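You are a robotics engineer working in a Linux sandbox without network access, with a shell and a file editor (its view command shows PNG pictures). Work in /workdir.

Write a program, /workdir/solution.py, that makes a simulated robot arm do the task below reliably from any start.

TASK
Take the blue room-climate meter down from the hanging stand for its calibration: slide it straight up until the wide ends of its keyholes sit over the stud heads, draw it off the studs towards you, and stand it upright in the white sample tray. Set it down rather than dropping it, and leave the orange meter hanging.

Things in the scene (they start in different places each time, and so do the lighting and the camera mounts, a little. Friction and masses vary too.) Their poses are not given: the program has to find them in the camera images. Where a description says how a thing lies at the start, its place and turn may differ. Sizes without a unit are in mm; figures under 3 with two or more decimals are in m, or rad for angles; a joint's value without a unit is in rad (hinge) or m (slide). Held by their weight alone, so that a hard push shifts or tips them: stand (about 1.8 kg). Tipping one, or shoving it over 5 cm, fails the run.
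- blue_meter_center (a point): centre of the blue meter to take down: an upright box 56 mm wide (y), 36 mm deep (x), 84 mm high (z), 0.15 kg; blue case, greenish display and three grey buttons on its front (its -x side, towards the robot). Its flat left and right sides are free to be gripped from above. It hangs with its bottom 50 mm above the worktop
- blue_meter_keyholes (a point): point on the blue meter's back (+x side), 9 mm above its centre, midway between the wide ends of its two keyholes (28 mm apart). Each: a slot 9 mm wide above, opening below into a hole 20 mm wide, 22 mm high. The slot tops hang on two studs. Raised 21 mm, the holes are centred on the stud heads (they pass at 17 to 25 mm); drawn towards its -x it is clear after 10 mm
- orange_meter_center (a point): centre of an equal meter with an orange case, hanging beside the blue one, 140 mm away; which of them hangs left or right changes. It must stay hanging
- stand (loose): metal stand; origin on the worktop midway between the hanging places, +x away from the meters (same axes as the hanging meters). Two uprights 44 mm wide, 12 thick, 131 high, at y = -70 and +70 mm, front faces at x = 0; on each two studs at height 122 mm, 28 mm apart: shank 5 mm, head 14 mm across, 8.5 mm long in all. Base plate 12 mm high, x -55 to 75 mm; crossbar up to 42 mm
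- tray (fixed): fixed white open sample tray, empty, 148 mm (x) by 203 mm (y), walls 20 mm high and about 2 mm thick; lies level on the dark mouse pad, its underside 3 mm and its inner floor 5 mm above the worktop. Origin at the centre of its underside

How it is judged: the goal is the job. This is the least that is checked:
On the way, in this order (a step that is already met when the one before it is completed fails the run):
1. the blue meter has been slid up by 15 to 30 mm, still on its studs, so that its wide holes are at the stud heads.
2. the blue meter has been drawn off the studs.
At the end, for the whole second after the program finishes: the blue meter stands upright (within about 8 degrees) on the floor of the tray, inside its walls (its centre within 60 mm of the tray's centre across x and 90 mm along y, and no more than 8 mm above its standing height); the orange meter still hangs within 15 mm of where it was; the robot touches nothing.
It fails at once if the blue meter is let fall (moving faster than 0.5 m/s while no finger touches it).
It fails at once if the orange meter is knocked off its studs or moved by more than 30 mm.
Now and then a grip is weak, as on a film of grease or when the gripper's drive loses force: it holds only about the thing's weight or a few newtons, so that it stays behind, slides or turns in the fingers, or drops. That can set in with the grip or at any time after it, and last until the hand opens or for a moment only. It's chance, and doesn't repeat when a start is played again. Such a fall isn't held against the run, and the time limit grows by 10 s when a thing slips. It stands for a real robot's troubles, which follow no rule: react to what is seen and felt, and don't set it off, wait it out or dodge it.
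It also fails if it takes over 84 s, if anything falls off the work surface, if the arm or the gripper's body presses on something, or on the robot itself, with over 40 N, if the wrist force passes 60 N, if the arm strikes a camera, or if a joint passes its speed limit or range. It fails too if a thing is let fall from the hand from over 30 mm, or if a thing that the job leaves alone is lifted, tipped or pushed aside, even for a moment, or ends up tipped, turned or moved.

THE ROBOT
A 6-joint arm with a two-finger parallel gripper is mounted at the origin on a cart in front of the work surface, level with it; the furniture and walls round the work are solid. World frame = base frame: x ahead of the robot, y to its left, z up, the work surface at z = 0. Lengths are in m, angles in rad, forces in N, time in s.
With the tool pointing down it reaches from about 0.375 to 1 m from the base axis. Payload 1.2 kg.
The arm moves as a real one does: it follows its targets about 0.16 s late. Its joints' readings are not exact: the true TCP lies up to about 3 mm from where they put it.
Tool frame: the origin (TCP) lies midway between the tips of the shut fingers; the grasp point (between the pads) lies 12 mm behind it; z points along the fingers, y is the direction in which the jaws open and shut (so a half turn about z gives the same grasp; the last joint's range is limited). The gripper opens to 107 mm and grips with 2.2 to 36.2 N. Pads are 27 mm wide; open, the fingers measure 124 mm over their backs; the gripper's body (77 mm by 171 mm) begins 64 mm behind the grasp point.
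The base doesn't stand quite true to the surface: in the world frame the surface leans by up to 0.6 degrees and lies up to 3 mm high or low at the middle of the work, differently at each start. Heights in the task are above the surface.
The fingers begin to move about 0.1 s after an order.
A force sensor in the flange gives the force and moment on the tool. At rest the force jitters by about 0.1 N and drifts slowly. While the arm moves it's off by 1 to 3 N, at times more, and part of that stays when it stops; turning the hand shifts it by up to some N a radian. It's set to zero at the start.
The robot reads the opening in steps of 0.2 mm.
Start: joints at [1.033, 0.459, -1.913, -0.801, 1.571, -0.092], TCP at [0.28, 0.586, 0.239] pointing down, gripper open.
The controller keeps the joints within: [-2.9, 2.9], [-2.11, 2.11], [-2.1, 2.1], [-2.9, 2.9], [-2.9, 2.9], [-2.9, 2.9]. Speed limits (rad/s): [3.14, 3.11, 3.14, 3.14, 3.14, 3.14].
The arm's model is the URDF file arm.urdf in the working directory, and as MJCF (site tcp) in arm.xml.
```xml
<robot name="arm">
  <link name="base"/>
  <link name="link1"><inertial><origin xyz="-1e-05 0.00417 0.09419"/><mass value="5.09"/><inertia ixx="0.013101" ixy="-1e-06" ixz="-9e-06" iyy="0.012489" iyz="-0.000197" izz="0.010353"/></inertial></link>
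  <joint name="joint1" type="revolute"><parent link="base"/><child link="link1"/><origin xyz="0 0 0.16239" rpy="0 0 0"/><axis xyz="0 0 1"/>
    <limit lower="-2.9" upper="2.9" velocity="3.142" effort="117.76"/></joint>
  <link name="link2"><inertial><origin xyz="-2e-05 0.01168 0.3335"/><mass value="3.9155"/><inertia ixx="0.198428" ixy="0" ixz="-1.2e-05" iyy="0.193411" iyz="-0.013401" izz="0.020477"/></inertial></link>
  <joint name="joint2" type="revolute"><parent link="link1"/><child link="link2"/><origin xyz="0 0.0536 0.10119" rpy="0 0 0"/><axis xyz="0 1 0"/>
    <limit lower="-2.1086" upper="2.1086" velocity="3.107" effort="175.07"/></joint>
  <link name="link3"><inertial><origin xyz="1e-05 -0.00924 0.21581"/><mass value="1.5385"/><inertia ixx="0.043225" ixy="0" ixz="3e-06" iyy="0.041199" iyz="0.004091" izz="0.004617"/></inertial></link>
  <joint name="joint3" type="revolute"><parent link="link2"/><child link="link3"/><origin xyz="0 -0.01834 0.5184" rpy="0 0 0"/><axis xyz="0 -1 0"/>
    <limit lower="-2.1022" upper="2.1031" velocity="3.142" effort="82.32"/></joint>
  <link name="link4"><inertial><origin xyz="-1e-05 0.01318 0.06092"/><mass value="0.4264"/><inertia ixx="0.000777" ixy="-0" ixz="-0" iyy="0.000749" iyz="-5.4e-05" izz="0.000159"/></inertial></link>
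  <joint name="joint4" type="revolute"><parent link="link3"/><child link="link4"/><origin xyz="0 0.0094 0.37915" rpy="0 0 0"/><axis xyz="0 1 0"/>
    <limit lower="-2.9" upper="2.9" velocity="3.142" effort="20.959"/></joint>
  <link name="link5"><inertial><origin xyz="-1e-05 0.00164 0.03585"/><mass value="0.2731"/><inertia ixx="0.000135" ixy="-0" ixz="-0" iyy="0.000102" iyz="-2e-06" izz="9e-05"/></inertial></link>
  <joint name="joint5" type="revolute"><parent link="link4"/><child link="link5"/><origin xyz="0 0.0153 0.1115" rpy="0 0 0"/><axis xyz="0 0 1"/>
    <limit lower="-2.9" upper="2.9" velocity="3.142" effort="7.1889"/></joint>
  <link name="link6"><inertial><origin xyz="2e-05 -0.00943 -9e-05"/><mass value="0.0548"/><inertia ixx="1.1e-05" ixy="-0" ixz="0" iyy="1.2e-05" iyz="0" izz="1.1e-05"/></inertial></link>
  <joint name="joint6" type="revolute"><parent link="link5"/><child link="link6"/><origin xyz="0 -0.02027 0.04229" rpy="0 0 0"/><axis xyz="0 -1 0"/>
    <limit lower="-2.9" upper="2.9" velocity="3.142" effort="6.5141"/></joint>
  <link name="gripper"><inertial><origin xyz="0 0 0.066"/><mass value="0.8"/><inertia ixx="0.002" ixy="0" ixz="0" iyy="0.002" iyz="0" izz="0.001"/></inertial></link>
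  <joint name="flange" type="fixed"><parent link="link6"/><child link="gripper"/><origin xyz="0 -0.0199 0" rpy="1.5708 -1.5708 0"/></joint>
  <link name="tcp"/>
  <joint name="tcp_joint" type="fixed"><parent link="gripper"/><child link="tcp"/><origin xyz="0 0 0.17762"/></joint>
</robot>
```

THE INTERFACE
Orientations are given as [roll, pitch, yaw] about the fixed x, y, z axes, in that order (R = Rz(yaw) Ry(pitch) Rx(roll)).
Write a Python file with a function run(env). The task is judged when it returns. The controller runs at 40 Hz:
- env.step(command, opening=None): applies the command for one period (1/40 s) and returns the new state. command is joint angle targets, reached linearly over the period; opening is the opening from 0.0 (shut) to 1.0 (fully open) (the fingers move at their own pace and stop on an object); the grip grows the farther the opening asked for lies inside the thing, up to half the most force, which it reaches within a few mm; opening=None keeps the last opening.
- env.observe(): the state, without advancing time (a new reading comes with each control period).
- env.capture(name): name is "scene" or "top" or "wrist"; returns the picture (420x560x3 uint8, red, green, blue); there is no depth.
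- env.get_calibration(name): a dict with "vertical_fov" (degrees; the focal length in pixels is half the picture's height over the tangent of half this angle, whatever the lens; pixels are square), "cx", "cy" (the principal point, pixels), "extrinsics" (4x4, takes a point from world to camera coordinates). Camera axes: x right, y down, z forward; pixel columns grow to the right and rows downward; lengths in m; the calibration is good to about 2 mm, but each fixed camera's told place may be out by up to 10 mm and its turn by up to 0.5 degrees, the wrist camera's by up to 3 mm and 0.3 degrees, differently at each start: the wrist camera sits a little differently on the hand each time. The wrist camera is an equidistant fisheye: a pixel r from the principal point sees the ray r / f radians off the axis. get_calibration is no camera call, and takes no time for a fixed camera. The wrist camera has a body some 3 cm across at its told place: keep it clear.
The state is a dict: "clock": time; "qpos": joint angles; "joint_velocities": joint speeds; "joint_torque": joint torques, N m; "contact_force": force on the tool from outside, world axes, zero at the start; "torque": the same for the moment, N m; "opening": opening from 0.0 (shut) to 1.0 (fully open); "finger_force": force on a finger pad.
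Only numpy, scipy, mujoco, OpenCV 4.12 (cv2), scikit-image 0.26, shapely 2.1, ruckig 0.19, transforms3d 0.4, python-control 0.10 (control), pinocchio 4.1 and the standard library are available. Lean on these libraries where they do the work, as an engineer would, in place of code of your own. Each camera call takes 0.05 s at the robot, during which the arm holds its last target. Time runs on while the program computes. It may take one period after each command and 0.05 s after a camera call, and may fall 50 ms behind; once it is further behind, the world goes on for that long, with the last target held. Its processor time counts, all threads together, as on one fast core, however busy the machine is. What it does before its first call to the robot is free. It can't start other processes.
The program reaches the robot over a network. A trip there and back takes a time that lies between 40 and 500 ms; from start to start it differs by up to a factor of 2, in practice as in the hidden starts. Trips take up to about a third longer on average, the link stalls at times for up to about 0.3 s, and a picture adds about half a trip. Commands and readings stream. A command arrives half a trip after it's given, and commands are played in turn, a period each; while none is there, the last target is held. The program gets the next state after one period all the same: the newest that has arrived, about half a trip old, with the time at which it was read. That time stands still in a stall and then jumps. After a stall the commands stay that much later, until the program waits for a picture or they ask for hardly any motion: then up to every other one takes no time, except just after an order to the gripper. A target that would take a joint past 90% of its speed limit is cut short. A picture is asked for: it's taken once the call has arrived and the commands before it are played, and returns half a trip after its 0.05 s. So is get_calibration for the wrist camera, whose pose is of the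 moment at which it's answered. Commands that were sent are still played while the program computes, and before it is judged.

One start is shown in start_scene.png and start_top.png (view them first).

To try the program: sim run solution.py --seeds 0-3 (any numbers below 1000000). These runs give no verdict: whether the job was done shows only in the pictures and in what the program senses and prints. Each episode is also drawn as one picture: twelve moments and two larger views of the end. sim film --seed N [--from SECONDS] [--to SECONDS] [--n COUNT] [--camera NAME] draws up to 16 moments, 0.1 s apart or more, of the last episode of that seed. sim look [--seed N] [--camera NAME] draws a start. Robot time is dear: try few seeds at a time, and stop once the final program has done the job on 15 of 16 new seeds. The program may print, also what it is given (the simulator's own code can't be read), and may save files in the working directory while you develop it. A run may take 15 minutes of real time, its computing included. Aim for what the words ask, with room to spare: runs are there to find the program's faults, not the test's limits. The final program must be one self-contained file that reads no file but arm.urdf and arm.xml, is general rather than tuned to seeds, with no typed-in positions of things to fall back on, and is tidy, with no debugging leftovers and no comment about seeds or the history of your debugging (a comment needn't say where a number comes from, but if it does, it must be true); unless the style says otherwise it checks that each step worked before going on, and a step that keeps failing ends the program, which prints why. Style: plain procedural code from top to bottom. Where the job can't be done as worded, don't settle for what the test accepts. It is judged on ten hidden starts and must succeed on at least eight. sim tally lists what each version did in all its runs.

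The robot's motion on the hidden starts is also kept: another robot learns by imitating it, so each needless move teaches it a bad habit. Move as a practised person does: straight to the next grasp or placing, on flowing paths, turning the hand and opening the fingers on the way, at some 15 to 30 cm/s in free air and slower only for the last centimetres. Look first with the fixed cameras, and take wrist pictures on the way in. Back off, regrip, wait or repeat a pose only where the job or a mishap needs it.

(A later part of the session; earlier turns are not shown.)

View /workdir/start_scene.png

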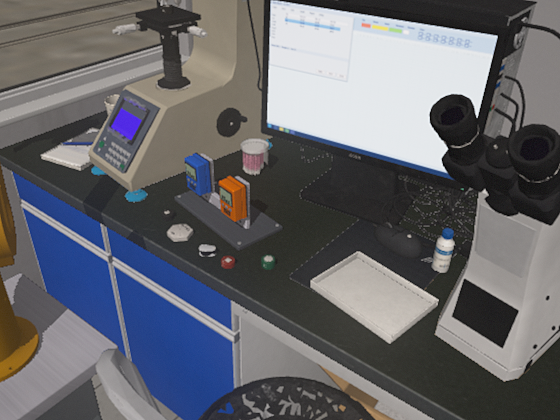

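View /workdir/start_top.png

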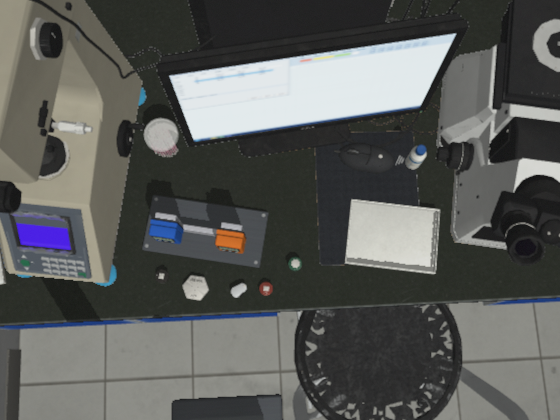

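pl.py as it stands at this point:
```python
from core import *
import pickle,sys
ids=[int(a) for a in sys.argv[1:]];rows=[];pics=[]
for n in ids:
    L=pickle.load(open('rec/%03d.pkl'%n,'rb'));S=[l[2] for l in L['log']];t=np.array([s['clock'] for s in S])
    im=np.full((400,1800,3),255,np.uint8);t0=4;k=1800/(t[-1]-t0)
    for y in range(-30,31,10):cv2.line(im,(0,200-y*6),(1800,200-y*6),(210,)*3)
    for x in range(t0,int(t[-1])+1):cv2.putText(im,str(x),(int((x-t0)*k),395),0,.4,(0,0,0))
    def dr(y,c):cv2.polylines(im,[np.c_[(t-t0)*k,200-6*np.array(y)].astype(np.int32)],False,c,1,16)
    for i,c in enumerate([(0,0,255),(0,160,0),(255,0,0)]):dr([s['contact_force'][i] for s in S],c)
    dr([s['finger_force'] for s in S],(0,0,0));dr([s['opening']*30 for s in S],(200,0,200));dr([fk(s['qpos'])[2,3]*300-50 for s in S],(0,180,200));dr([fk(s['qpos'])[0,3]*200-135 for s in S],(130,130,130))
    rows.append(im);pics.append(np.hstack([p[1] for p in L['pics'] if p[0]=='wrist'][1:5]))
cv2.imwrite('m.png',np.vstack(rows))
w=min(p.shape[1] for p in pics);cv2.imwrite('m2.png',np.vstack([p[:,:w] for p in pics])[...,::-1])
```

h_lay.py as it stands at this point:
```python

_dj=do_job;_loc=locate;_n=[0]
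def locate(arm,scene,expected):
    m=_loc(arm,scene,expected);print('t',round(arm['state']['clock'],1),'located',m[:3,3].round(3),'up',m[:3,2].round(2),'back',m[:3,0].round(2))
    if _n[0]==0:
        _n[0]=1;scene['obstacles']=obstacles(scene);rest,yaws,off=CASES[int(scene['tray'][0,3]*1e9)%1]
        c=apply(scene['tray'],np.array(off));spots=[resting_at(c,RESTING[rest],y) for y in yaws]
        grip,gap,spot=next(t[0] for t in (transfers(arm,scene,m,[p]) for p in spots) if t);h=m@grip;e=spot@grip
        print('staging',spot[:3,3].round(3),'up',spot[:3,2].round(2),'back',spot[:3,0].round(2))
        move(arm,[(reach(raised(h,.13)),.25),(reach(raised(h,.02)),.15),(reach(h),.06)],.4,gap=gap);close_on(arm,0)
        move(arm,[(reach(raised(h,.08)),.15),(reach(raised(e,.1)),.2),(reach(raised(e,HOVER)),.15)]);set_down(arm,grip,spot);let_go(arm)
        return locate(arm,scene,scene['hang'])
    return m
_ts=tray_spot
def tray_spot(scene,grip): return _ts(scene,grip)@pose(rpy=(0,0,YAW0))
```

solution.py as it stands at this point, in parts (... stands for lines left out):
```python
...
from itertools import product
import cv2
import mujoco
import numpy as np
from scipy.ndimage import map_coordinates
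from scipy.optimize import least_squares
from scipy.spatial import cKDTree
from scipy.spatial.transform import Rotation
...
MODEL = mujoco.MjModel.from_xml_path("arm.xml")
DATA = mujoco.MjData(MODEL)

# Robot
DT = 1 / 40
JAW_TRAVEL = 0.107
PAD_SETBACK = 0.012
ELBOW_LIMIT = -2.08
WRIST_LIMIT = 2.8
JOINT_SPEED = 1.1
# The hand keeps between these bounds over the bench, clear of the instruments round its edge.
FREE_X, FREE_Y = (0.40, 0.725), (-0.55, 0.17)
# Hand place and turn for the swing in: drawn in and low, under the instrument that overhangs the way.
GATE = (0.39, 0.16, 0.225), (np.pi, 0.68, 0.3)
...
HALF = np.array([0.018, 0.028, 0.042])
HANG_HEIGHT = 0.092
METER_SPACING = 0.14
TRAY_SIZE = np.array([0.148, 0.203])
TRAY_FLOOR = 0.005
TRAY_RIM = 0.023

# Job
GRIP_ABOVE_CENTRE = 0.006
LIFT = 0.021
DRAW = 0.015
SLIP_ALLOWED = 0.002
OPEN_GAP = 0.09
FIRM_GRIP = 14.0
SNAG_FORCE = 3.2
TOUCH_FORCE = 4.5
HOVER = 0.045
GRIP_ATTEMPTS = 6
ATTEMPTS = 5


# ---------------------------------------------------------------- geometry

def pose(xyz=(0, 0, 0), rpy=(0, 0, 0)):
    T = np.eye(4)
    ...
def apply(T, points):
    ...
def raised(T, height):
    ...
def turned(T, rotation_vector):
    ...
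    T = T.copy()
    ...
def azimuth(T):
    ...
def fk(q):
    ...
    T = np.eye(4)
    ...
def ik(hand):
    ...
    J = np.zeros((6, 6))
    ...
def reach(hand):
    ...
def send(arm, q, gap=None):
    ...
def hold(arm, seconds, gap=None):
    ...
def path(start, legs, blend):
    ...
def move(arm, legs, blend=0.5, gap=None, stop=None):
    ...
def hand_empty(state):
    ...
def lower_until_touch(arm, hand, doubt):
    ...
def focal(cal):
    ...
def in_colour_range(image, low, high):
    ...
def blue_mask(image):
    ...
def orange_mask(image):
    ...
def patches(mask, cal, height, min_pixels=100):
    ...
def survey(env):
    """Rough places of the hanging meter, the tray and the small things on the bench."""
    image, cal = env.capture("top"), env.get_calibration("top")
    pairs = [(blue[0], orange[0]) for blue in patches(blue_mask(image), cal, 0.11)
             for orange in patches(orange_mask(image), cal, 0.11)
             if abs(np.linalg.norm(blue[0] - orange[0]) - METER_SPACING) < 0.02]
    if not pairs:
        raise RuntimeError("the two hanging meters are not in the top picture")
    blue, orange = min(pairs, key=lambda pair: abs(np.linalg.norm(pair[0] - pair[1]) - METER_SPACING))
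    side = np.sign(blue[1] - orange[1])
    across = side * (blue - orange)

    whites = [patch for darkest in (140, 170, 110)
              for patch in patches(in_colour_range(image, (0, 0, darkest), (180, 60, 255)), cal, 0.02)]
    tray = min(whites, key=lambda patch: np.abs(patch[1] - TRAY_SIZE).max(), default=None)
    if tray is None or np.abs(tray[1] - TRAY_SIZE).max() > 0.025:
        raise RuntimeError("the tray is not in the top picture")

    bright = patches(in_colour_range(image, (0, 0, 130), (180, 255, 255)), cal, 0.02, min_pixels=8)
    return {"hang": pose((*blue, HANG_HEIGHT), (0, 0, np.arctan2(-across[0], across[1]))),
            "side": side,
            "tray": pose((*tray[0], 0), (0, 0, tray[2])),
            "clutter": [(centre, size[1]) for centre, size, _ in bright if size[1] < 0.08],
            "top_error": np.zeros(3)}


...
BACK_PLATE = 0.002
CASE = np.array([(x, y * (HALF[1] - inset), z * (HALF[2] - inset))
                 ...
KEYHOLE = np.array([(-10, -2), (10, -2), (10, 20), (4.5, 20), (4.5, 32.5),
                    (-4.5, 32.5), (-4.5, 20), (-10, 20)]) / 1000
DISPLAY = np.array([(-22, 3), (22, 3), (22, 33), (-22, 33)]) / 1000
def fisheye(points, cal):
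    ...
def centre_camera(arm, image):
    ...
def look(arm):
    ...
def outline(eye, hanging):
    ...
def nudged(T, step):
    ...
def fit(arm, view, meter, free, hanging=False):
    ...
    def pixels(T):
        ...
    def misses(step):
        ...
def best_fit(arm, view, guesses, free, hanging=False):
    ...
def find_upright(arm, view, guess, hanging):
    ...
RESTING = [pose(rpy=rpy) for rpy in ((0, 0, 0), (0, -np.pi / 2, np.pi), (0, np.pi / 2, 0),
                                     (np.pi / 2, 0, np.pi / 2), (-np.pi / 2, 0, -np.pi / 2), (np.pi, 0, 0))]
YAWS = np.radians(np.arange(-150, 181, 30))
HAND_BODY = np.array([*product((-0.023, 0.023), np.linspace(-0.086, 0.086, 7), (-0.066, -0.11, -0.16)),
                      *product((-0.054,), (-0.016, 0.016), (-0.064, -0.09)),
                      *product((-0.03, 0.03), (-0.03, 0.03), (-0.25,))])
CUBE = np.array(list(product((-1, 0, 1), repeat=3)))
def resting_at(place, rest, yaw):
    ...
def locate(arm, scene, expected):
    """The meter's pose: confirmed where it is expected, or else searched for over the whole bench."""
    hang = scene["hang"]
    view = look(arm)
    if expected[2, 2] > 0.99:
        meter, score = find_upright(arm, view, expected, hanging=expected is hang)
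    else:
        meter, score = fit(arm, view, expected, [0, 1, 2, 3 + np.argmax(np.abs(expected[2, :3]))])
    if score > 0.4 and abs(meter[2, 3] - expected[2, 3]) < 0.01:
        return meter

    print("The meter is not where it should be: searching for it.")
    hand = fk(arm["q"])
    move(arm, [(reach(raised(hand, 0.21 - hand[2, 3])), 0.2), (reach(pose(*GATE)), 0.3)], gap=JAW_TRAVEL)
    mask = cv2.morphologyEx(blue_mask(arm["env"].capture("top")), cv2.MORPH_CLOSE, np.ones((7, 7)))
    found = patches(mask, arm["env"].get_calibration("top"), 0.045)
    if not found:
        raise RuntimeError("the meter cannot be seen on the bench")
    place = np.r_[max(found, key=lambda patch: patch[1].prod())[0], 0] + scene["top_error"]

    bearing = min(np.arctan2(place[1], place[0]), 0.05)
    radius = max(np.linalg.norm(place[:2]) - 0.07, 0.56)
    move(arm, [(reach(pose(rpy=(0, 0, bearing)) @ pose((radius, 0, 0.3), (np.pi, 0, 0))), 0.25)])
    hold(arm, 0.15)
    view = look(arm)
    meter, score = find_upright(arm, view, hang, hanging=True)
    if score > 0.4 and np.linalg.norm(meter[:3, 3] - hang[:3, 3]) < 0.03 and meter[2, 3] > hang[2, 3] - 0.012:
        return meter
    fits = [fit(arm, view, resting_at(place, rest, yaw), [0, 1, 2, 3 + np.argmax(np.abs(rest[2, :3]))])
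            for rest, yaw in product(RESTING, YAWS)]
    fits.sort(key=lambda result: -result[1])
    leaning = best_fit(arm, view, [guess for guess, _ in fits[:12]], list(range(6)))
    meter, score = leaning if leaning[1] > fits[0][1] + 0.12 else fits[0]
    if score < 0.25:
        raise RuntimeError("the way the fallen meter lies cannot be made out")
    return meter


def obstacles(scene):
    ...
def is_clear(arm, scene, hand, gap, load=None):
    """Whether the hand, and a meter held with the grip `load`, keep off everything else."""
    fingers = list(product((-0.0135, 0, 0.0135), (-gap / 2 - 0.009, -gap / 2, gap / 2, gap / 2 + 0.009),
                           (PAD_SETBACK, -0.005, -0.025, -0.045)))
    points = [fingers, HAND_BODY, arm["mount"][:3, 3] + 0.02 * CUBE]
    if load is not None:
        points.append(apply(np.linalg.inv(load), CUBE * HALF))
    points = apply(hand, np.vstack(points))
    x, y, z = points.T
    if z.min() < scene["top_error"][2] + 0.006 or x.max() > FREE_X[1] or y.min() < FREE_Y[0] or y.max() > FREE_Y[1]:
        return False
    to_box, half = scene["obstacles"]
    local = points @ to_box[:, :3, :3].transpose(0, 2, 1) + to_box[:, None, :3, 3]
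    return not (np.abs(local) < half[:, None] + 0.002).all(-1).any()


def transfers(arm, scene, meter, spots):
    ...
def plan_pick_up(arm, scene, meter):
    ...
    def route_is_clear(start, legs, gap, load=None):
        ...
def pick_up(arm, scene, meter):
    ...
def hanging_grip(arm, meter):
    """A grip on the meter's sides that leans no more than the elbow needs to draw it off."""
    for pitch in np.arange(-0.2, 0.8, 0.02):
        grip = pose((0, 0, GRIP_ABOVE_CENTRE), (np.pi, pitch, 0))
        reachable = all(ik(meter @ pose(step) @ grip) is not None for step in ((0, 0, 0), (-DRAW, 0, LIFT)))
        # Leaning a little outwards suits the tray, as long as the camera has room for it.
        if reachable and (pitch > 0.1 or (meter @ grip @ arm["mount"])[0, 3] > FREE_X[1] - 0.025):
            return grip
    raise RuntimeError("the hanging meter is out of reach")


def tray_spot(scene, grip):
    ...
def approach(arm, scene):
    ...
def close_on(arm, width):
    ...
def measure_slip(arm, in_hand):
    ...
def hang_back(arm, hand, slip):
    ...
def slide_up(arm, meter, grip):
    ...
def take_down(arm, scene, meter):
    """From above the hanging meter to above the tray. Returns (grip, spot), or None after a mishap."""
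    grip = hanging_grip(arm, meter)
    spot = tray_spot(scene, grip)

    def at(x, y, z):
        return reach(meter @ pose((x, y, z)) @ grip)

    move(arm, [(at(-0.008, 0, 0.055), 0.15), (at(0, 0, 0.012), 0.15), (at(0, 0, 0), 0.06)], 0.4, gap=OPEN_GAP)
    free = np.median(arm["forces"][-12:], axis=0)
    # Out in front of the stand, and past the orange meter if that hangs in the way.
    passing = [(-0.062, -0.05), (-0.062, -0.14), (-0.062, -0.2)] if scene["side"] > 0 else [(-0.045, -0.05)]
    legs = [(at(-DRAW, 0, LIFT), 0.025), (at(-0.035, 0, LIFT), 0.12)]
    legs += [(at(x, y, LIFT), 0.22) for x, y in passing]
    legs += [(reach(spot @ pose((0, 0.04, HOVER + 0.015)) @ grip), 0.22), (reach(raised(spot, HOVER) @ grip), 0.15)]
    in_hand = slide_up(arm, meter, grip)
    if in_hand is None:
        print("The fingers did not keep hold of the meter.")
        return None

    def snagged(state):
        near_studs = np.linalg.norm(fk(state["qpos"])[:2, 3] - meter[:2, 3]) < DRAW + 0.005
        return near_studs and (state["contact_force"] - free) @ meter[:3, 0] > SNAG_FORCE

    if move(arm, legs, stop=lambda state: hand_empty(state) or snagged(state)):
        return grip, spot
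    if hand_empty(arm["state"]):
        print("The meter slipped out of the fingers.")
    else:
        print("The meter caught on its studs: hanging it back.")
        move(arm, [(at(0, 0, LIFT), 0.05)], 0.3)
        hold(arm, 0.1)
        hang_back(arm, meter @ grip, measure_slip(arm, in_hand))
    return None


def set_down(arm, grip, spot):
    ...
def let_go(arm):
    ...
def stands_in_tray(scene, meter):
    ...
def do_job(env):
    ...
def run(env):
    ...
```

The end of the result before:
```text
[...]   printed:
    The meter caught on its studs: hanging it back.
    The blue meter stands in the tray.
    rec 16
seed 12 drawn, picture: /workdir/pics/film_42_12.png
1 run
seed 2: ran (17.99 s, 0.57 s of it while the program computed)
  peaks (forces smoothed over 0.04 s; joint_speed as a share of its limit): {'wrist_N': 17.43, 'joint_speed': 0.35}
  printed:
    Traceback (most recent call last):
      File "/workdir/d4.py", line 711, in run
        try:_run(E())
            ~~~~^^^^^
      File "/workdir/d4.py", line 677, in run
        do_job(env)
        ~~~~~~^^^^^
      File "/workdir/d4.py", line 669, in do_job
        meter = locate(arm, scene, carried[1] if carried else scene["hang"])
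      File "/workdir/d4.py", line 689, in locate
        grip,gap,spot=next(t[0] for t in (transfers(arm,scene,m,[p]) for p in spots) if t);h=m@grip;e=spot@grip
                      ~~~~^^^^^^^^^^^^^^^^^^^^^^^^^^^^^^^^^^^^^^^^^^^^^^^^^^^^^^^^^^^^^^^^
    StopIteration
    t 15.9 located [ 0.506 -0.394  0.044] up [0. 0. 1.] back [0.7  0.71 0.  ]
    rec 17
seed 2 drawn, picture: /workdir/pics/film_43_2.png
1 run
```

```bash
cd /workdir; cat > v17.py <<'E'
from solution import *
import pickle
class E:
    def capture(s,n):return L['pics'][0][1]
    def get_calibration(s,n):return L['cal'][n]
for n in(15,17):
  L=pickle.load(open('rec/%03d.pkl'%n,'rb'));sc=survey(E());cal=L['cal']['wrist'];sc['obstacles']=obstacles(sc)
  arm=dict(cal=cal,mount=np.linalg.inv(cal['extrinsics']@fk(L['q0'])));c=apply(sc['tray'],np.array([0,.01,.005]))
  for y0 in(0,.8):
    m=resting_at(c,RESTING[0],y0)
    for r in(1,2,3):print(n,y0,r,[(float(y),len(t)) for y in np.arange(-3,3.1,.5) if (t:=transfers(arm,sc,m,[resting_at(c+[0,0,.008],RESTING[r],y)]))])
E
python3 v17.py
```

```text
15 0 1 [(-3.0, 8), (1.0, 5), (1.5, 3), (2.0, 1), (2.5, 1), (3.0, 6)]
15 0 2 [(-3.0, 2), (0.0, 2), (0.5, 4), (1.0, 4), (1.5, 4)]
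15 0 3 [(-3.0, 6), (0.0, 2), (0.5, 6), (1.0, 18), (1.5, 16), (2.0, 4), (2.5, 1), (3.0, 6)]
15 0.8 1 [(-3.0, 12), (0.0, 2), (0.5, 6), (1.0, 17), (1.5, 15), (2.0, 3), (2.5, 1), (3.0, 6)]
15 0.8 2 []
15 0.8 3 [(0.0, 1), (0.5, 2), (1.0, 2), (1.5, 2)]
17 0 1 [(-3.0, 2), (-2.5, 2), (1.0, 8), (1.5, 4), (3.0, 2)]
17 0 2 []
17 0 3 [(-2.5, 4), (-0.5, 2), (0.0, 4), (0.5, 4), (1.0, 4)]
17 0.8 1 [(-3.0, 2), (-2.5, 8), (-0.5, 4), (0.0, 6), (0.5, 8), (1.0, 16), (1.5, 4), (3.0, 2)]
17 0.8 2 [(-3.0, 2), (1.0, 4), (1.5, 2), (3.0, 2)]
17 0.8 3 []
```

```bash
cd /workdir; sed -i 's/set_down(arm,grip,spot);let_go(arm)/hold(arm,.6);lower_until_touch(arm,raised(e,-.008),.008);let_go(arm)/' h_lay.py
(cat solution.py; echo "YAW0=0;CASES=[(1,[3.0,-3,-2.5],(0,0.01,.013))]"; cat h_lay.py rec.py) > d3.py
(cat solution.py; echo "YAW0=0;CASES=[(2,[.5,1,1.5],(0,0.01,.013))]"; cat h_lay.py rec.py) > d4.py
(cat solution.py; echo "YAW0=0;CASES=[(3,[.5,1,0],(0,0.01,.013))]"; cat h_lay.py rec.py) > d5.py
sim run d3.py --seeds 0 ; sim run d4.py --seeds 0; sim run d5.py --seeds 2
```

```text
seed 0: ran (45.7 s, 0.64 s of it while the program computed)
  peaks (forces smoothed over 0.04 s; joint_speed as a share of its limit): {'wrist_N': 51.59, 'joint_speed': 0.35}
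  printed:
    t 15.1 located [ 0.525 -0.419  0.049] up [0. 0. 1.] back [1. 0. 0.]
    staging [ 0.529 -0.419  0.033] up [-0.99  0.14  0.  ] back [ 0. -0.  1.]
    The meter is not where it should be: searching for it.
    t 31.1 located [ 0.533 -0.419  0.028] up [-0.98  0.2   0.  ] back [ 0. -0.  1.]
    t 44.2 located [ 0.532 -0.432  0.048] up [0. 0. 1.] back [0. 1. 0.]
    The blue meter stands in the tray.
    rec 18
seed 0 drawn, picture: /workdir/pics/film_44_0.png
1 run
seed 0: ran (46.32 s, 0.51 s of it while the program computed)
  peaks (forces smoothed over 0.04 s; joint_speed as a share of its limit): {'wrist_N': 20.39, 'joint_speed': 0.35}
  printed:
    t 15.1 located [ 0.525 -0.419  0.049] up [0. 0. 1.] back [1. 0. 0.]
    staging [ 0.529 -0.419  0.033] up [0.88 0.48 0.  ] back [ 0.  0. -1.]
    The meter is not where it should be: searching for it.
    t 33.3 located [ 0.528 -0.42   0.031] up [0.88 0.48 0.  ] back [ 0.  0. -1.]
    t 44.9 located [ 0.529 -0.434  0.048] up [0. 0. 1.] back [-0.49 -0.87  0.  ]
    The blue meter stands in the tray.
    rec 19
seed 0 drawn, picture: /workdir/pics/film_45_0.png
1 run
seed 2: ran (50.48 s, 1.28 s of it while the program computed)
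  peaks (forces smoothed over 0.04 s; joint_speed as a share of its limit): {'wrist_N': 18.49, 'joint_speed': 0.35}
  printed:
    t 15.7 located [ 0.506 -0.395  0.042] up [0. 0. 1.] back [1. 0. 0.]
    staging [ 0.511 -0.395  0.04 ] up [0.88 0.48 0.  ] back [-0.48  0.88  0.  ]
    The meter is not where it should be: searching for it.
    t 34.8 located [ 0.512 -0.396  0.033] up [0.88 0.48 0.  ] back [-0.48  0.88 -0.  ]
    The meter slid 6 mm and turned 0 degrees in the fingers.
    t 49.0 located [ 0.51  -0.408  0.047] up [0. 0. 1.] back [ 0.52 -0.86  0.  ]
    The blue meter stands in the tray.
    rec 20
seed 2 drawn, picture: /workdir/pics/film_46_2.png
1 run
```

```bash
cd /workdir; python3 pl.py 18 19 20; python3 - <<'E'
from solution import *
import pickle
o=[]
for n in(18,19,20):
    L=pickle.load(open('rec/%03d.pkl'%n,'rb'));P=L['pics'];print([(p[0],round(p[2]['clock'],1)) for p in P])
    i=[k for k,p in enumerate(P) if p[0]=='top'][1];o.append(np.hstack([p[1] for p in P[i:i+4:1]]))
    if n==19:cv2.imwrite('m3.png',cv2.resize(P[i-1][1][:300,130:480],None,fx=3,fy=3)[...,::-1])
cv2.imwrite('m2.png',np.vstack(o)[...,::-1])
E
```

View /workdir/m.png

View /workdir/m2.png

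```text
[('top', 0.4), ('wrist', 5.0), ('wrist', 6.9), ('wrist', 8.2), ('wrist', 11.4), ('wrist', 15.1), ('wrist', 18.1), ('wrist', 24.0), ('top', 27.7), ('wrist', 31.1), ('wrist', 37.0), ('wrist', 40.8), ('wrist', 44.2)]
[('top', 0.4), ('wrist', 5.0), ('wrist', 6.9), ('wrist', 8.2), ('wrist', 11.4), ('wrist', 15.1), ('wrist', 18.7), ('wrist', 26.2), ('top', 29.9), ('wrist', 33.3), ('wrist', 37.0), ('wrist', 40.8), ('wrist', 44.9)]
[('top', 0.3), ('wrist', 4.4), ('wrist', 6.4), ('wrist', 7.7), ('wrist', 11.8), ('wrist', 15.7), ('wrist', 19.9), ('wrist', 28.0), ('top', 31.6), ('wrist', 34.8), ('wrist', 40.5), ('wrist', 45.1), ('wrist', 49.0)]
```

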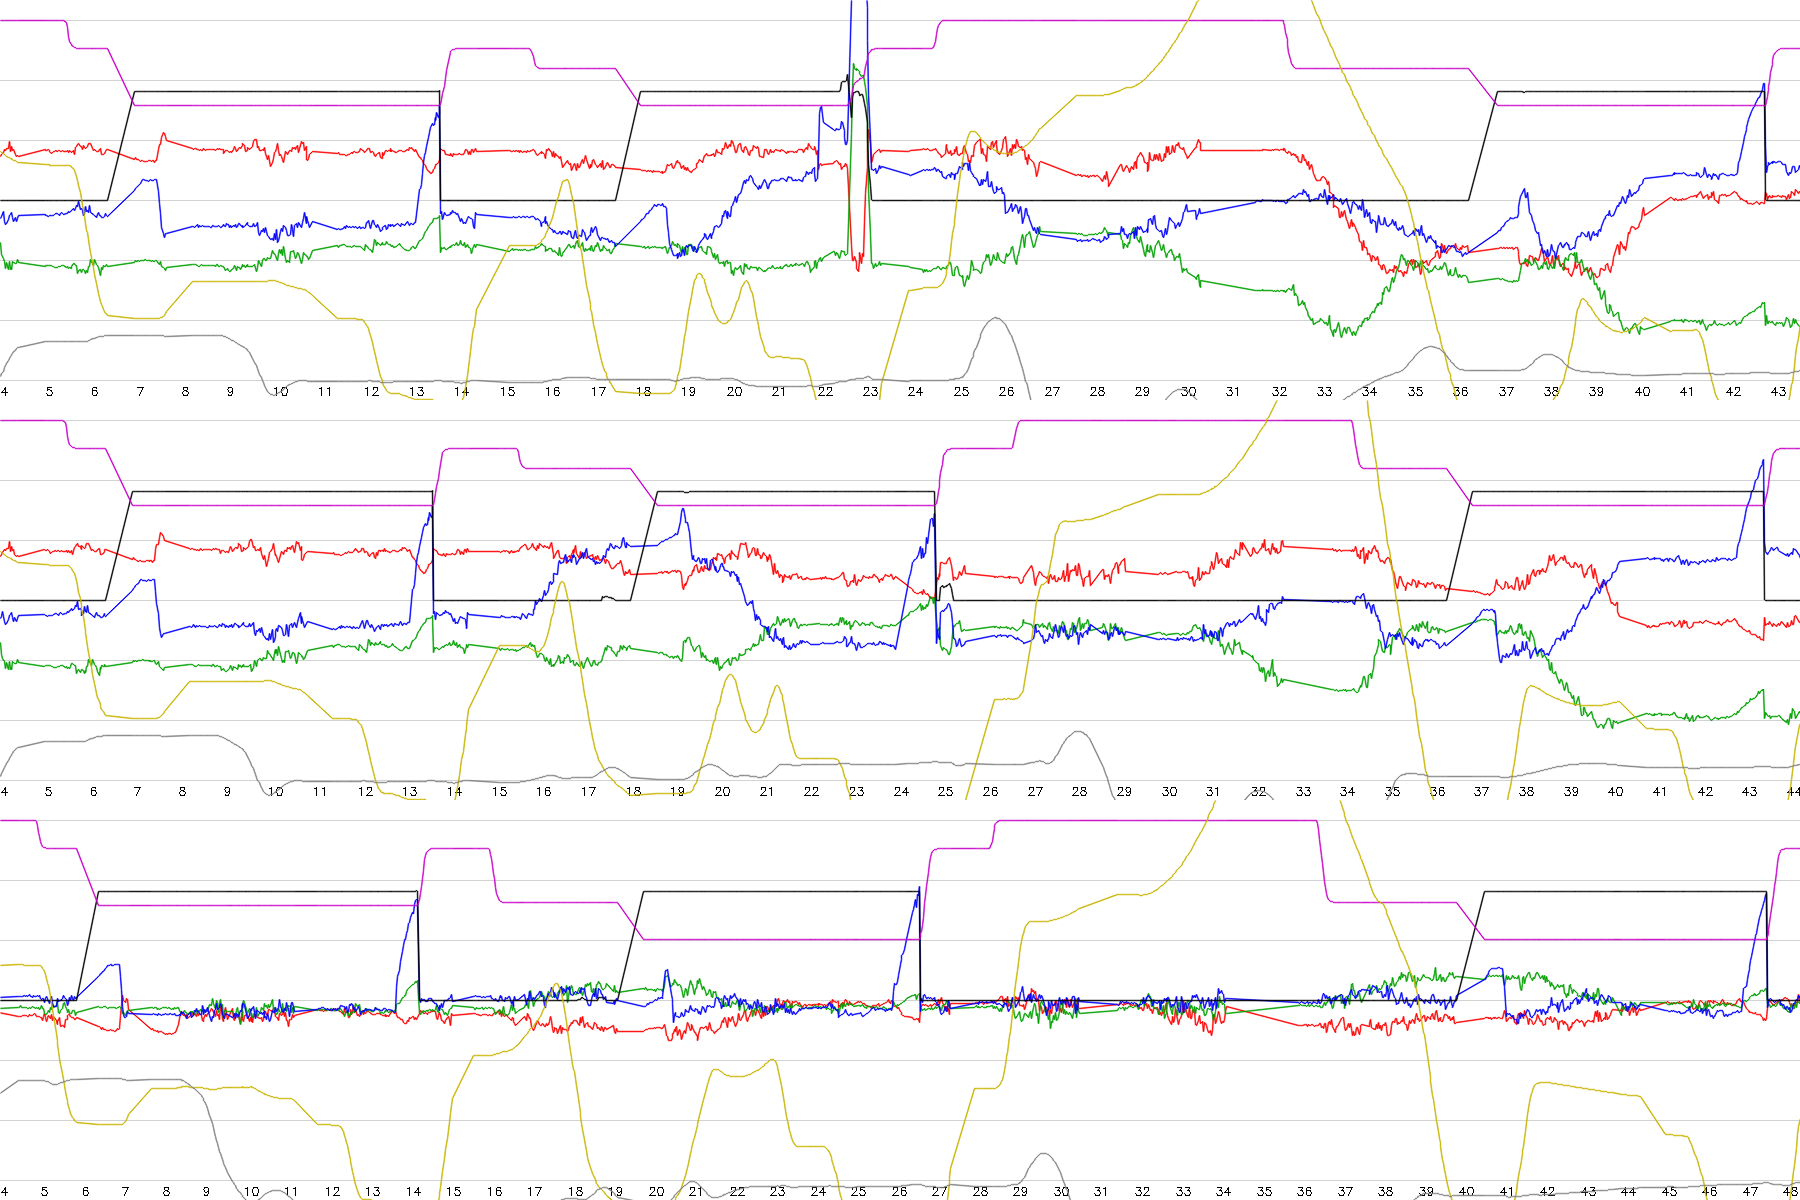

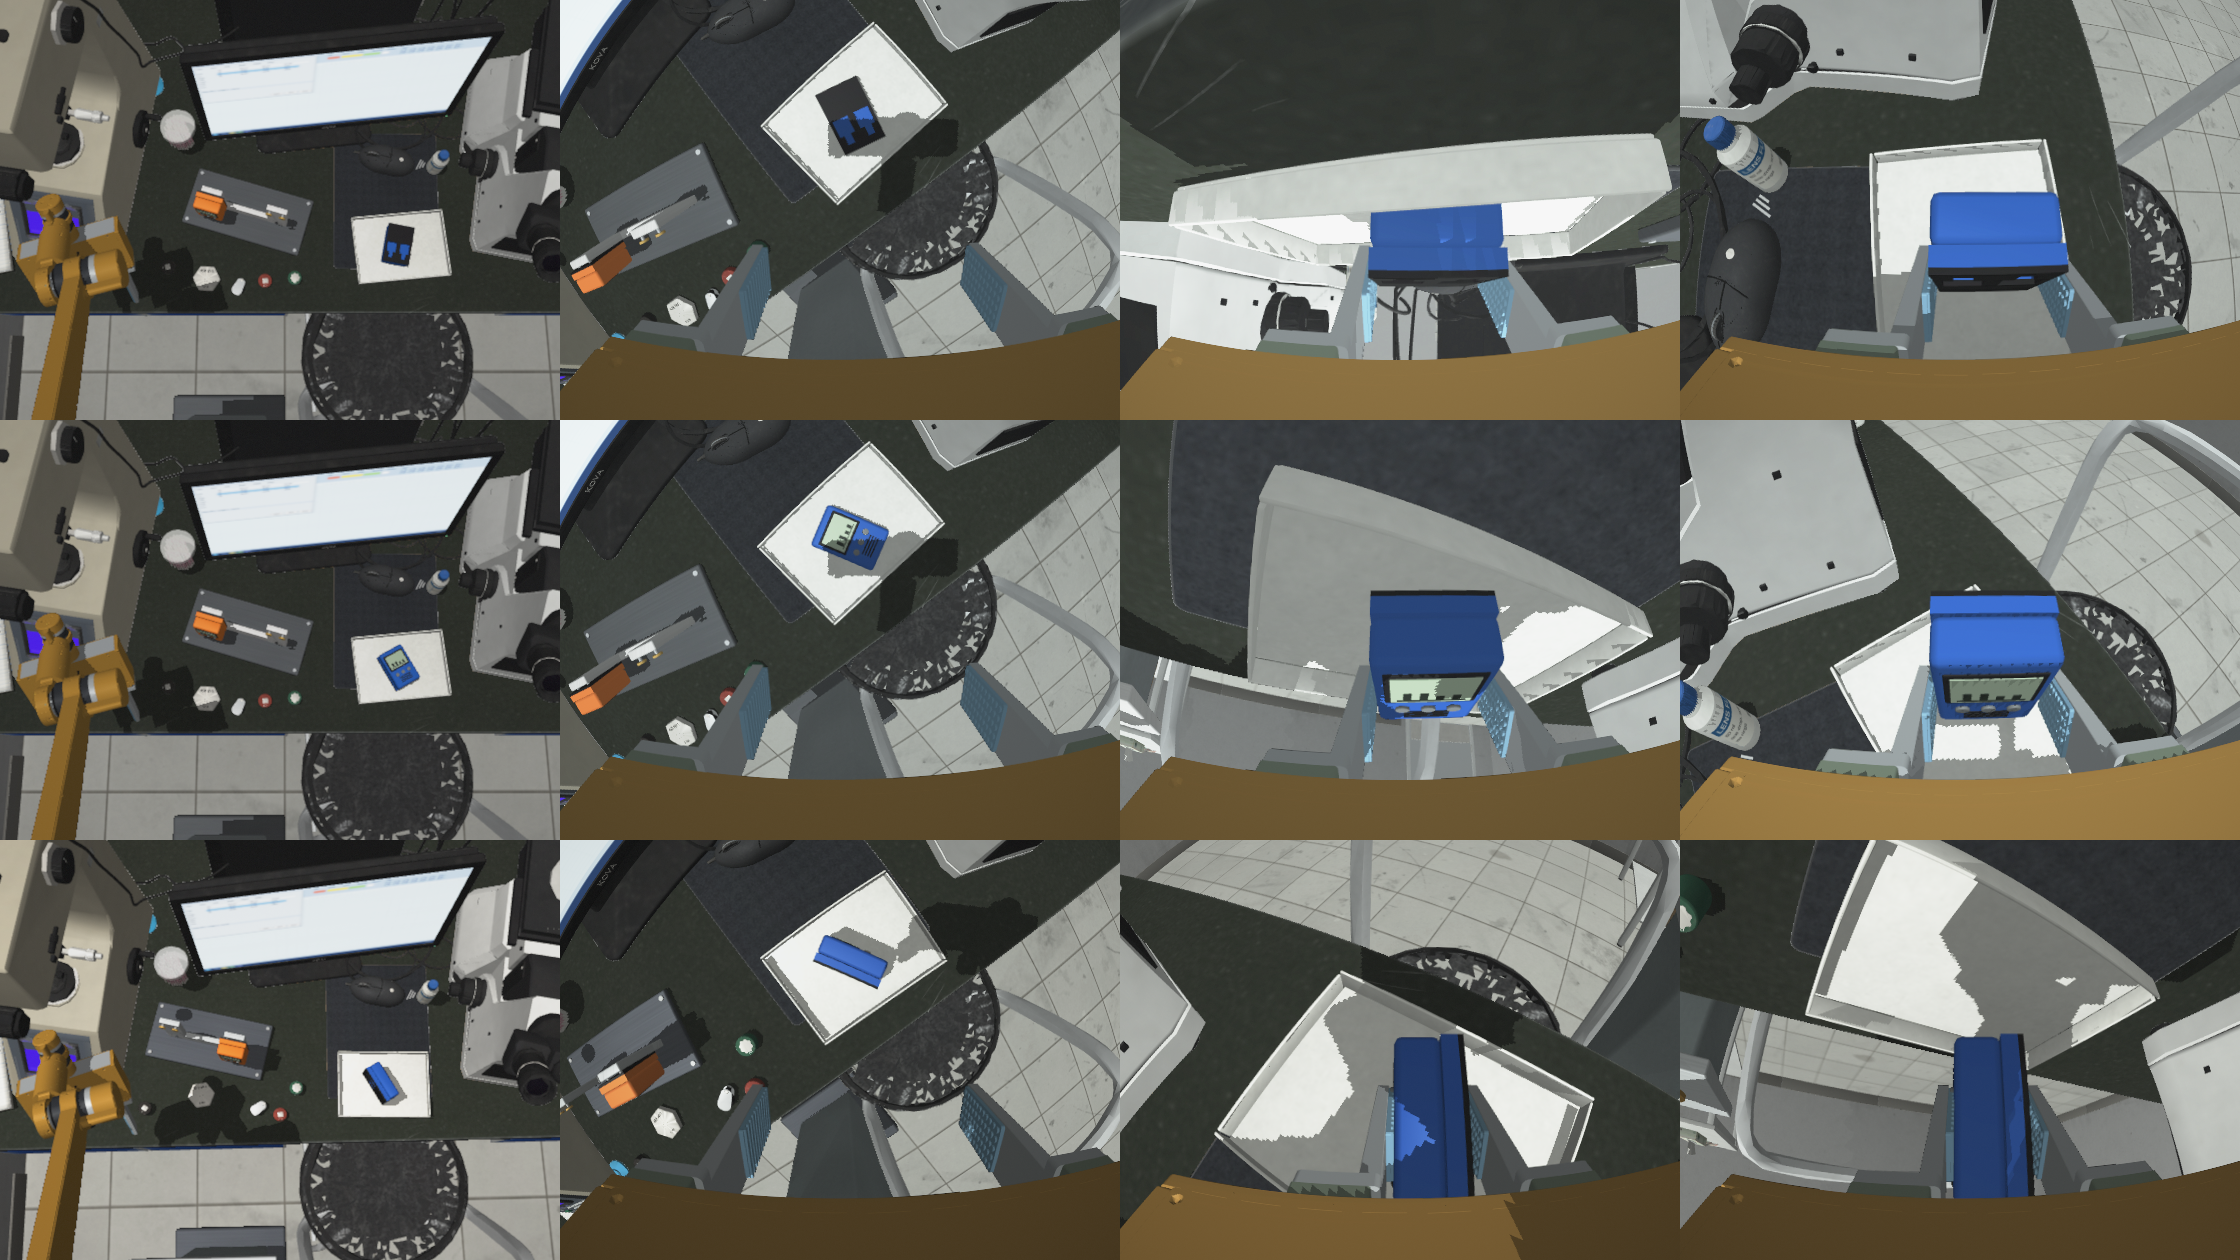

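```bash
cd /workdir; python3 - <<'E'
s=open('solution.py').read()
s=s.replace("HOVER = 0.045","HOVER = 0.038")
s=s.replace('''    if score > 0.4 and abs(meter[2, 3] - expected[2, 3]) < 0.01:
        return meter
''','''    if score > 0.4 and abs(meter[2, 3] - expected[2, 3]) < 0.01:
        # The case looks alike end for end; only its markings tell which end is the top.
        flipped, flipped_score = fit(arm, view, meter @ pose(rpy=(np.pi, 0, 0)), [0, 1, 2], expected is hang)
        return flipped if flipped_score > score + 0.15 else meter
''')
s=s.replace('''    x, y, z = points.T
''','''    x, y, z = points.T
    if (hand @ arm["mount"])[2, 3] < TRAY_RIM + 0.028:
        return False
''')
open('solution.py','w').write(s)
E
cat > v18.py <<'E'
import solution as S
from solution import *
import pickle
L=pickle.load(open('rec/004.pkl','rb'));mount=np.linalg.inv(L['cal']['wrist']['extrinsics']@fk(L['q0']))
S.slide_up=lambda arm,m,g:(move(arm,[(reach(m@pose((0,0,LIFT))@g),.06)]),np.eye(4))[1]
class E:
    def step(s,q,o):Q.append(q);return dict(qpos=q,contact_force=np.zeros(3),opening=.52)
body=np.array(list(product((-.023,.023),(-.0855,.0855),np.linspace(-.066,-.16,8))))
rows=[]
for cx,cy,yaw,side,tr in product((.52,.58,.655),(0,-.12),(-.32,0,.32),(1,-1),((.49,-.33),(.59,-.46))):
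    m=pose((cx,cy,.092),(0,0,yaw))@pose((0,.07*side,0));Q=[];arm=dict(env=E(),q=L['q0'],mount=mount,forces=[]);sc=dict(side=side,tray=pose((*tr,0)),hang=m)
    g=hanging_grip(arm,m);move(arm,[(reach(pose(*GATE)),.3),(reach(m@pose((-.015,0,.088))@g),.25)],.7);n=len(Q)
    g,spot=take_down(arm,sc,m);n2=len(Q);lower_until_touch(arm,spot@g,.005);H=[fk(q) for q in Q]
    cam=np.array([(h@mount)[:3,3] for h in H]);mon=(.737-.125*np.minimum(cam[:,1],0)-cam[:,0]-.015+np.maximum(cam[:,1]-.01,0)*3).min()
    B=np.vstack([apply(h,body) for h in H]);top=np.clip(.04+(B[:,0]-.465)*1.3,-1,.213);tes=np.maximum(.174-.135*(B[:,0]-.6)-B[:,1],(B[:,2]-top)*.7).min()
    O=np.linalg.inv(m@pose((0,-.14*side,0)));pts=np.array(list(product((-1,1),np.linspace(-1,1,3),np.linspace(-1,1,9))))*HALF
    ora=min(np.linalg.norm(np.maximum(np.abs(apply(O@h@np.linalg.inv(g),pts))-HALF,0),axis=1).min() for h in H[n+60:])
    tilt=[np.degrees(np.arccos(min(1,(h@np.linalg.inv(g))[2,2]))) for h in H[n+60:]]
    rows.append([*m[:2,3],yaw,tr[0],np.arctan2(-g[0,2],-g[2,2]),mon*1e3,tes*1e3,ora*1e3,max(tilt),tilt[-1],min(q[2] for q in Q)])
R=np.array(rows);np.set_printoptions(precision=2,suppress=True,linewidth=150)
print('x y yaw trayx pitch monitor tester orange carrytilt endtilt q3')
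for c,sg in((5,1),(6,1),(7,1),(8,-1),(9,-1)):print(R[np.argsort(sg*R[:,c])[:7]]);print()
E
OPENBLAS_NUM_THREADS=1 python3 v18.py
```

```text
x y yaw trayx pitch monitor tester orange carrytilt endtilt q3
[[ 0.68 -0.05 -0.32  0.49 -0.2   2.64 18.54 17.99 18.31  4.58 -2.08]
 [ 0.68 -0.05 -0.32  0.59 -0.2   2.64 18.54 14.32 18.3   0.   -2.07]
 [ 0.66 -0.05  0.    0.59 -0.08  6.01 33.84 21.86  9.1   0.   -2.08]
 [ 0.66 -0.05  0.    0.49 -0.08  6.01 33.84 21.86  9.1   0.   -2.08]
 [ 0.66 -0.07  0.    0.49 -0.08  8.51 36.98 84.    5.61  0.   -2.08]
 [ 0.66 -0.07  0.    0.59 -0.08  8.51 36.98 84.    5.38  0.   -2.07]
 [ 0.68 -0.07  0.32  0.49 -0.2  10.1  40.61 83.95  9.31  4.58 -2.08]]

[[ 0.68  0.07 -0.32  0.49 -0.2  31.27  0.76 12.85 24.48  4.58 -2.08]
 [ 0.68  0.07 -0.32  0.59 -0.2  31.27  0.76 10.92 24.35  0.   -2.08]
 [ 0.66  0.07  0.    0.59 -0.08 31.23  8.67 20.19 12.15  0.   -2.07]
 [ 0.66  0.07  0.    0.49 -0.08 31.23  8.67 20.19 12.15  0.   -2.08]
 [ 0.56  0.07  0.32  0.59  0.32 46.52  8.83 22.66  6.84  0.   -2.07]
 [ 0.56  0.07  0.32  0.49  0.32 66.2   8.83 22.66  6.84  0.   -2.07]
 [ 0.58  0.07  0.    0.59  0.24 66.24 13.89 19.74 10.27  0.   -2.08]]

[[  0.54   0.07  -0.32   0.59   0.4   60.06  26.94   8.55  19.73   0.    -2.08]
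 [  0.6    0.07  -0.32   0.59   0.16  67.51  16.39   9.7   20.88   0.    -2.07]
 [  0.68   0.07  -0.32   0.59  -0.2   31.27   0.76  10.92  24.35   0.    -2.08]
 [  0.54  -0.05  -0.32   0.49   0.38  65.4   65.25  11.1   13.44   0.    -2.08]
 [  0.54  -0.05  -0.32   0.59   0.38  63.5   65.25  11.42  13.44   0.    -2.08]
 [  0.54   0.07  -0.32   0.49   0.4  104.65  26.94  11.62  19.53   0.    -2.08]
 [  0.68   0.07  -0.32   0.49  -0.2   31.27   0.76  12.85  24.48   4.58  -2.08]]

[[  0.68   0.07  -0.32   0.49  -0.2   31.27   0.76  12.85  24.48   4.58  -2.08]
 [  0.68   0.07  -0.32   0.59  -0.2   31.27   0.76  10.92  24.35   0.    -2.08]
 [  0.6    0.07  -0.32   0.59   0.16  67.51  16.39   9.7   20.88   0.    -2.07]
 [  0.6    0.07  -0.32   0.49   0.16  67.51  16.39  13.4   20.77   0.    -2.07]
 [  0.54   0.07  -0.32   0.59   0.4   60.06  26.94   8.55  19.73   0.    -2.08]
 [  0.54   0.07  -0.32   0.49   0.4  104.65  26.94  11.62  19.53   0.    -2.08]
 [  0.68  -0.05  -0.32   0.49  -0.2    2.64  18.54  17.99  18.31   4.58  -2.08]]

[[ 0.68 -0.05 -0.32  0.49 -0.2   2.64 18.54 17.99 18.31  4.58 -2.08]
 [ 0.68  0.07 -0.32  0.49 -0.2  31.27  0.76 12.85 24.48  4.58 -2.08]
 [ 0.68 -0.07  0.32  0.49 -0.2  10.1  40.61 83.95  9.31  4.58 -2.08]
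 [ 0.66 -0.19  0.    0.49 -0.2  38.57 51.56 83.96  9.08  4.58 -2.08]
 [ 0.68 -0.19  0.32  0.49 -0.2  25.11 54.22 84.    9.01  4.58 -2.08]
 [ 0.68 -0.05 -0.32  0.59 -0.2   2.64 18.54 14.32 18.3   0.   -2.07]
 [ 0.68 -0.07  0.32  0.59 -0.2  10.1  40.61 83.95  2.1   0.   -2.07]]
```

```bash
cd /workdir; python3 - <<'E'
s=open('solution.py').read()
s=s.replace("ELBOW_LIMIT = -2.08","ELBOW_LIMIT = -2.09").replace("np.arange(-0.2, 0.8, 0.02)","np.arange(-0.24, 0.8, 0.01)").replace("((0, 0, 0), (-DRAW, 0, LIFT))","((0, 0, 0), (-STUD_CLEARANCE, 0, LIFT))")
s=s.replace("DRAW = 0.015\n","STUD_CLEARANCE = 0.012\nDRAW = 0.015\n")
s=s.replace("[(-0.062, -0.05), (-0.062, -0.14), (-0.062, -0.2)]","[(-0.068, -0.05), (-0.068, -0.14), (-0.068, -0.21)]")
s=s.replace("# Leaning a little outwards suits the tray, as long as the camera has room for it.","# A little lean away from the base helps at the tray, as long as the camera has room for it.")
s=s.replace('''    (back the''','''    (back the''')
s=s.replace('''            "top_error": np.zeros(3)}''','''            }''').replace('''if size[1] < 0.08],
            }''','''if size[1] < 0.08]}''')
open('solution.py','w').write(s)
E
OPENBLAS_NUM_THREADS=1 python3 v18.py | head -27 | sed -n '1,4p;10,12p;18,20p'; awk 'length>120' solution.py; sim run solution.py --seeds 100-107
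```

```text
x y yaw trayx pitch monitor tester orange carrytilt endtilt q3
[[ 0.68 -0.05 -0.32  0.49 -0.24  8.45 17.37 22.92 20.63  4.58 -2.09]
 [ 0.68 -0.05 -0.32  0.59 -0.24  8.45 17.37 21.22 20.63  0.   -2.09]
 [ 0.66 -0.05  0.    0.59 -0.12 12.14 33.07 26.32 11.45  0.   -2.09]
[[ 0.68  0.07 -0.32  0.49 -0.24 36.75 -0.17 16.76 27.74  4.58 -2.09]
 [ 0.68  0.07 -0.32  0.59 -0.24 36.75 -0.17 15.56 27.59  0.   -2.09]
 [ 0.66  0.07  0.    0.59 -0.13 35.86  9.13 24.42 15.58  0.   -2.08]
[[  0.68   0.07  -0.32   0.59  -0.24  36.75  -0.17  15.56  27.59   0.    -2.09]
 [  0.68   0.07  -0.32   0.49  -0.24  36.75  -0.17  16.76  27.74   4.58  -2.09]
 [  0.6    0.07  -0.32   0.59   0.12  73.35  15.49  17.45  23.23   0.    -2.09]
seed 100: ran (16.12 s)
  peaks (forces smoothed over 0.04 s; joint_speed as a share of its limit): {'wrist_N': 16.51, 'joint_speed': 0.17}
  printed:
    The blue meter stands in the tray.
seed 101: ran (15.95 s)
  peaks (forces smoothed over 0.04 s; joint_speed as a share of its limit): {'wrist_N': 15.33, 'joint_speed': 0.26}
  printed:
    The blue meter stands in the tray.
seed 102: ran (16.47 s)
  peaks (forces smoothed over 0.04 s; joint_speed as a share of its limit): {'wrist_N': 21.52, 'joint_speed': 0.26}
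  printed:
    The blue meter stands in the tray.
seed 103: ran (15.81 s)
  peaks (forces smoothed over 0.04 s; joint_speed as a share of its limit): {'wrist_N': 15.85, 'joint_speed': 0.17}
  printed:
    The blue meter stands in the tray.
seed 104: ran (17.3 s)
  peaks (forces smoothed over 0.04 s; joint_speed as a share of its limit): {'wrist_N': 20.78, 'joint_speed': 0.19}
  printed:
    The blue meter stands in the tray.
seed 105: ran (17.26 s)
  peaks (forces smoothed over 0.04 s; joint_speed as a share of its limit): {'wrist_N': 19.35, 'joint_speed': 0.17}
  printed:
    The blue meter stands in the tray.
seed 106: ran (17.03 s)
  peaks (forces smoothed over 0.04 s; joint_speed as a share of its limit): {'wrist_N': 20.89, 'joint_speed': 0.17}
  printed:
    The blue meter stands in the tray.
seed 107: ran (15.67 s)
  peaks (forces smoothed over 0.04 s; joint_speed as a share of its limit): {'wrist_N': 17.29, 'joint_speed': 0.17}
  printed:
    The blue meter stands in the tray.
seed 100 drawn, picture: /workdir/pics/film_54_100.png
seed 101 drawn, picture: /workdir/pics/film_54_101.png
seed 102 drawn, picture: /workdir/pics/film_54_102.png
seed 103 drawn, picture: /workdir/pics/film_54_103.png
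seed 104 drawn, picture: /workdir/pics/film_54_104.png
seed 105 drawn, picture: /workdir/pics/film_54_105.png
seed 106 drawn, picture: /workdir/pics/film_54_106.png
seed 107 drawn, picture: /workdir/pics/film_54_107.png
8 run
```

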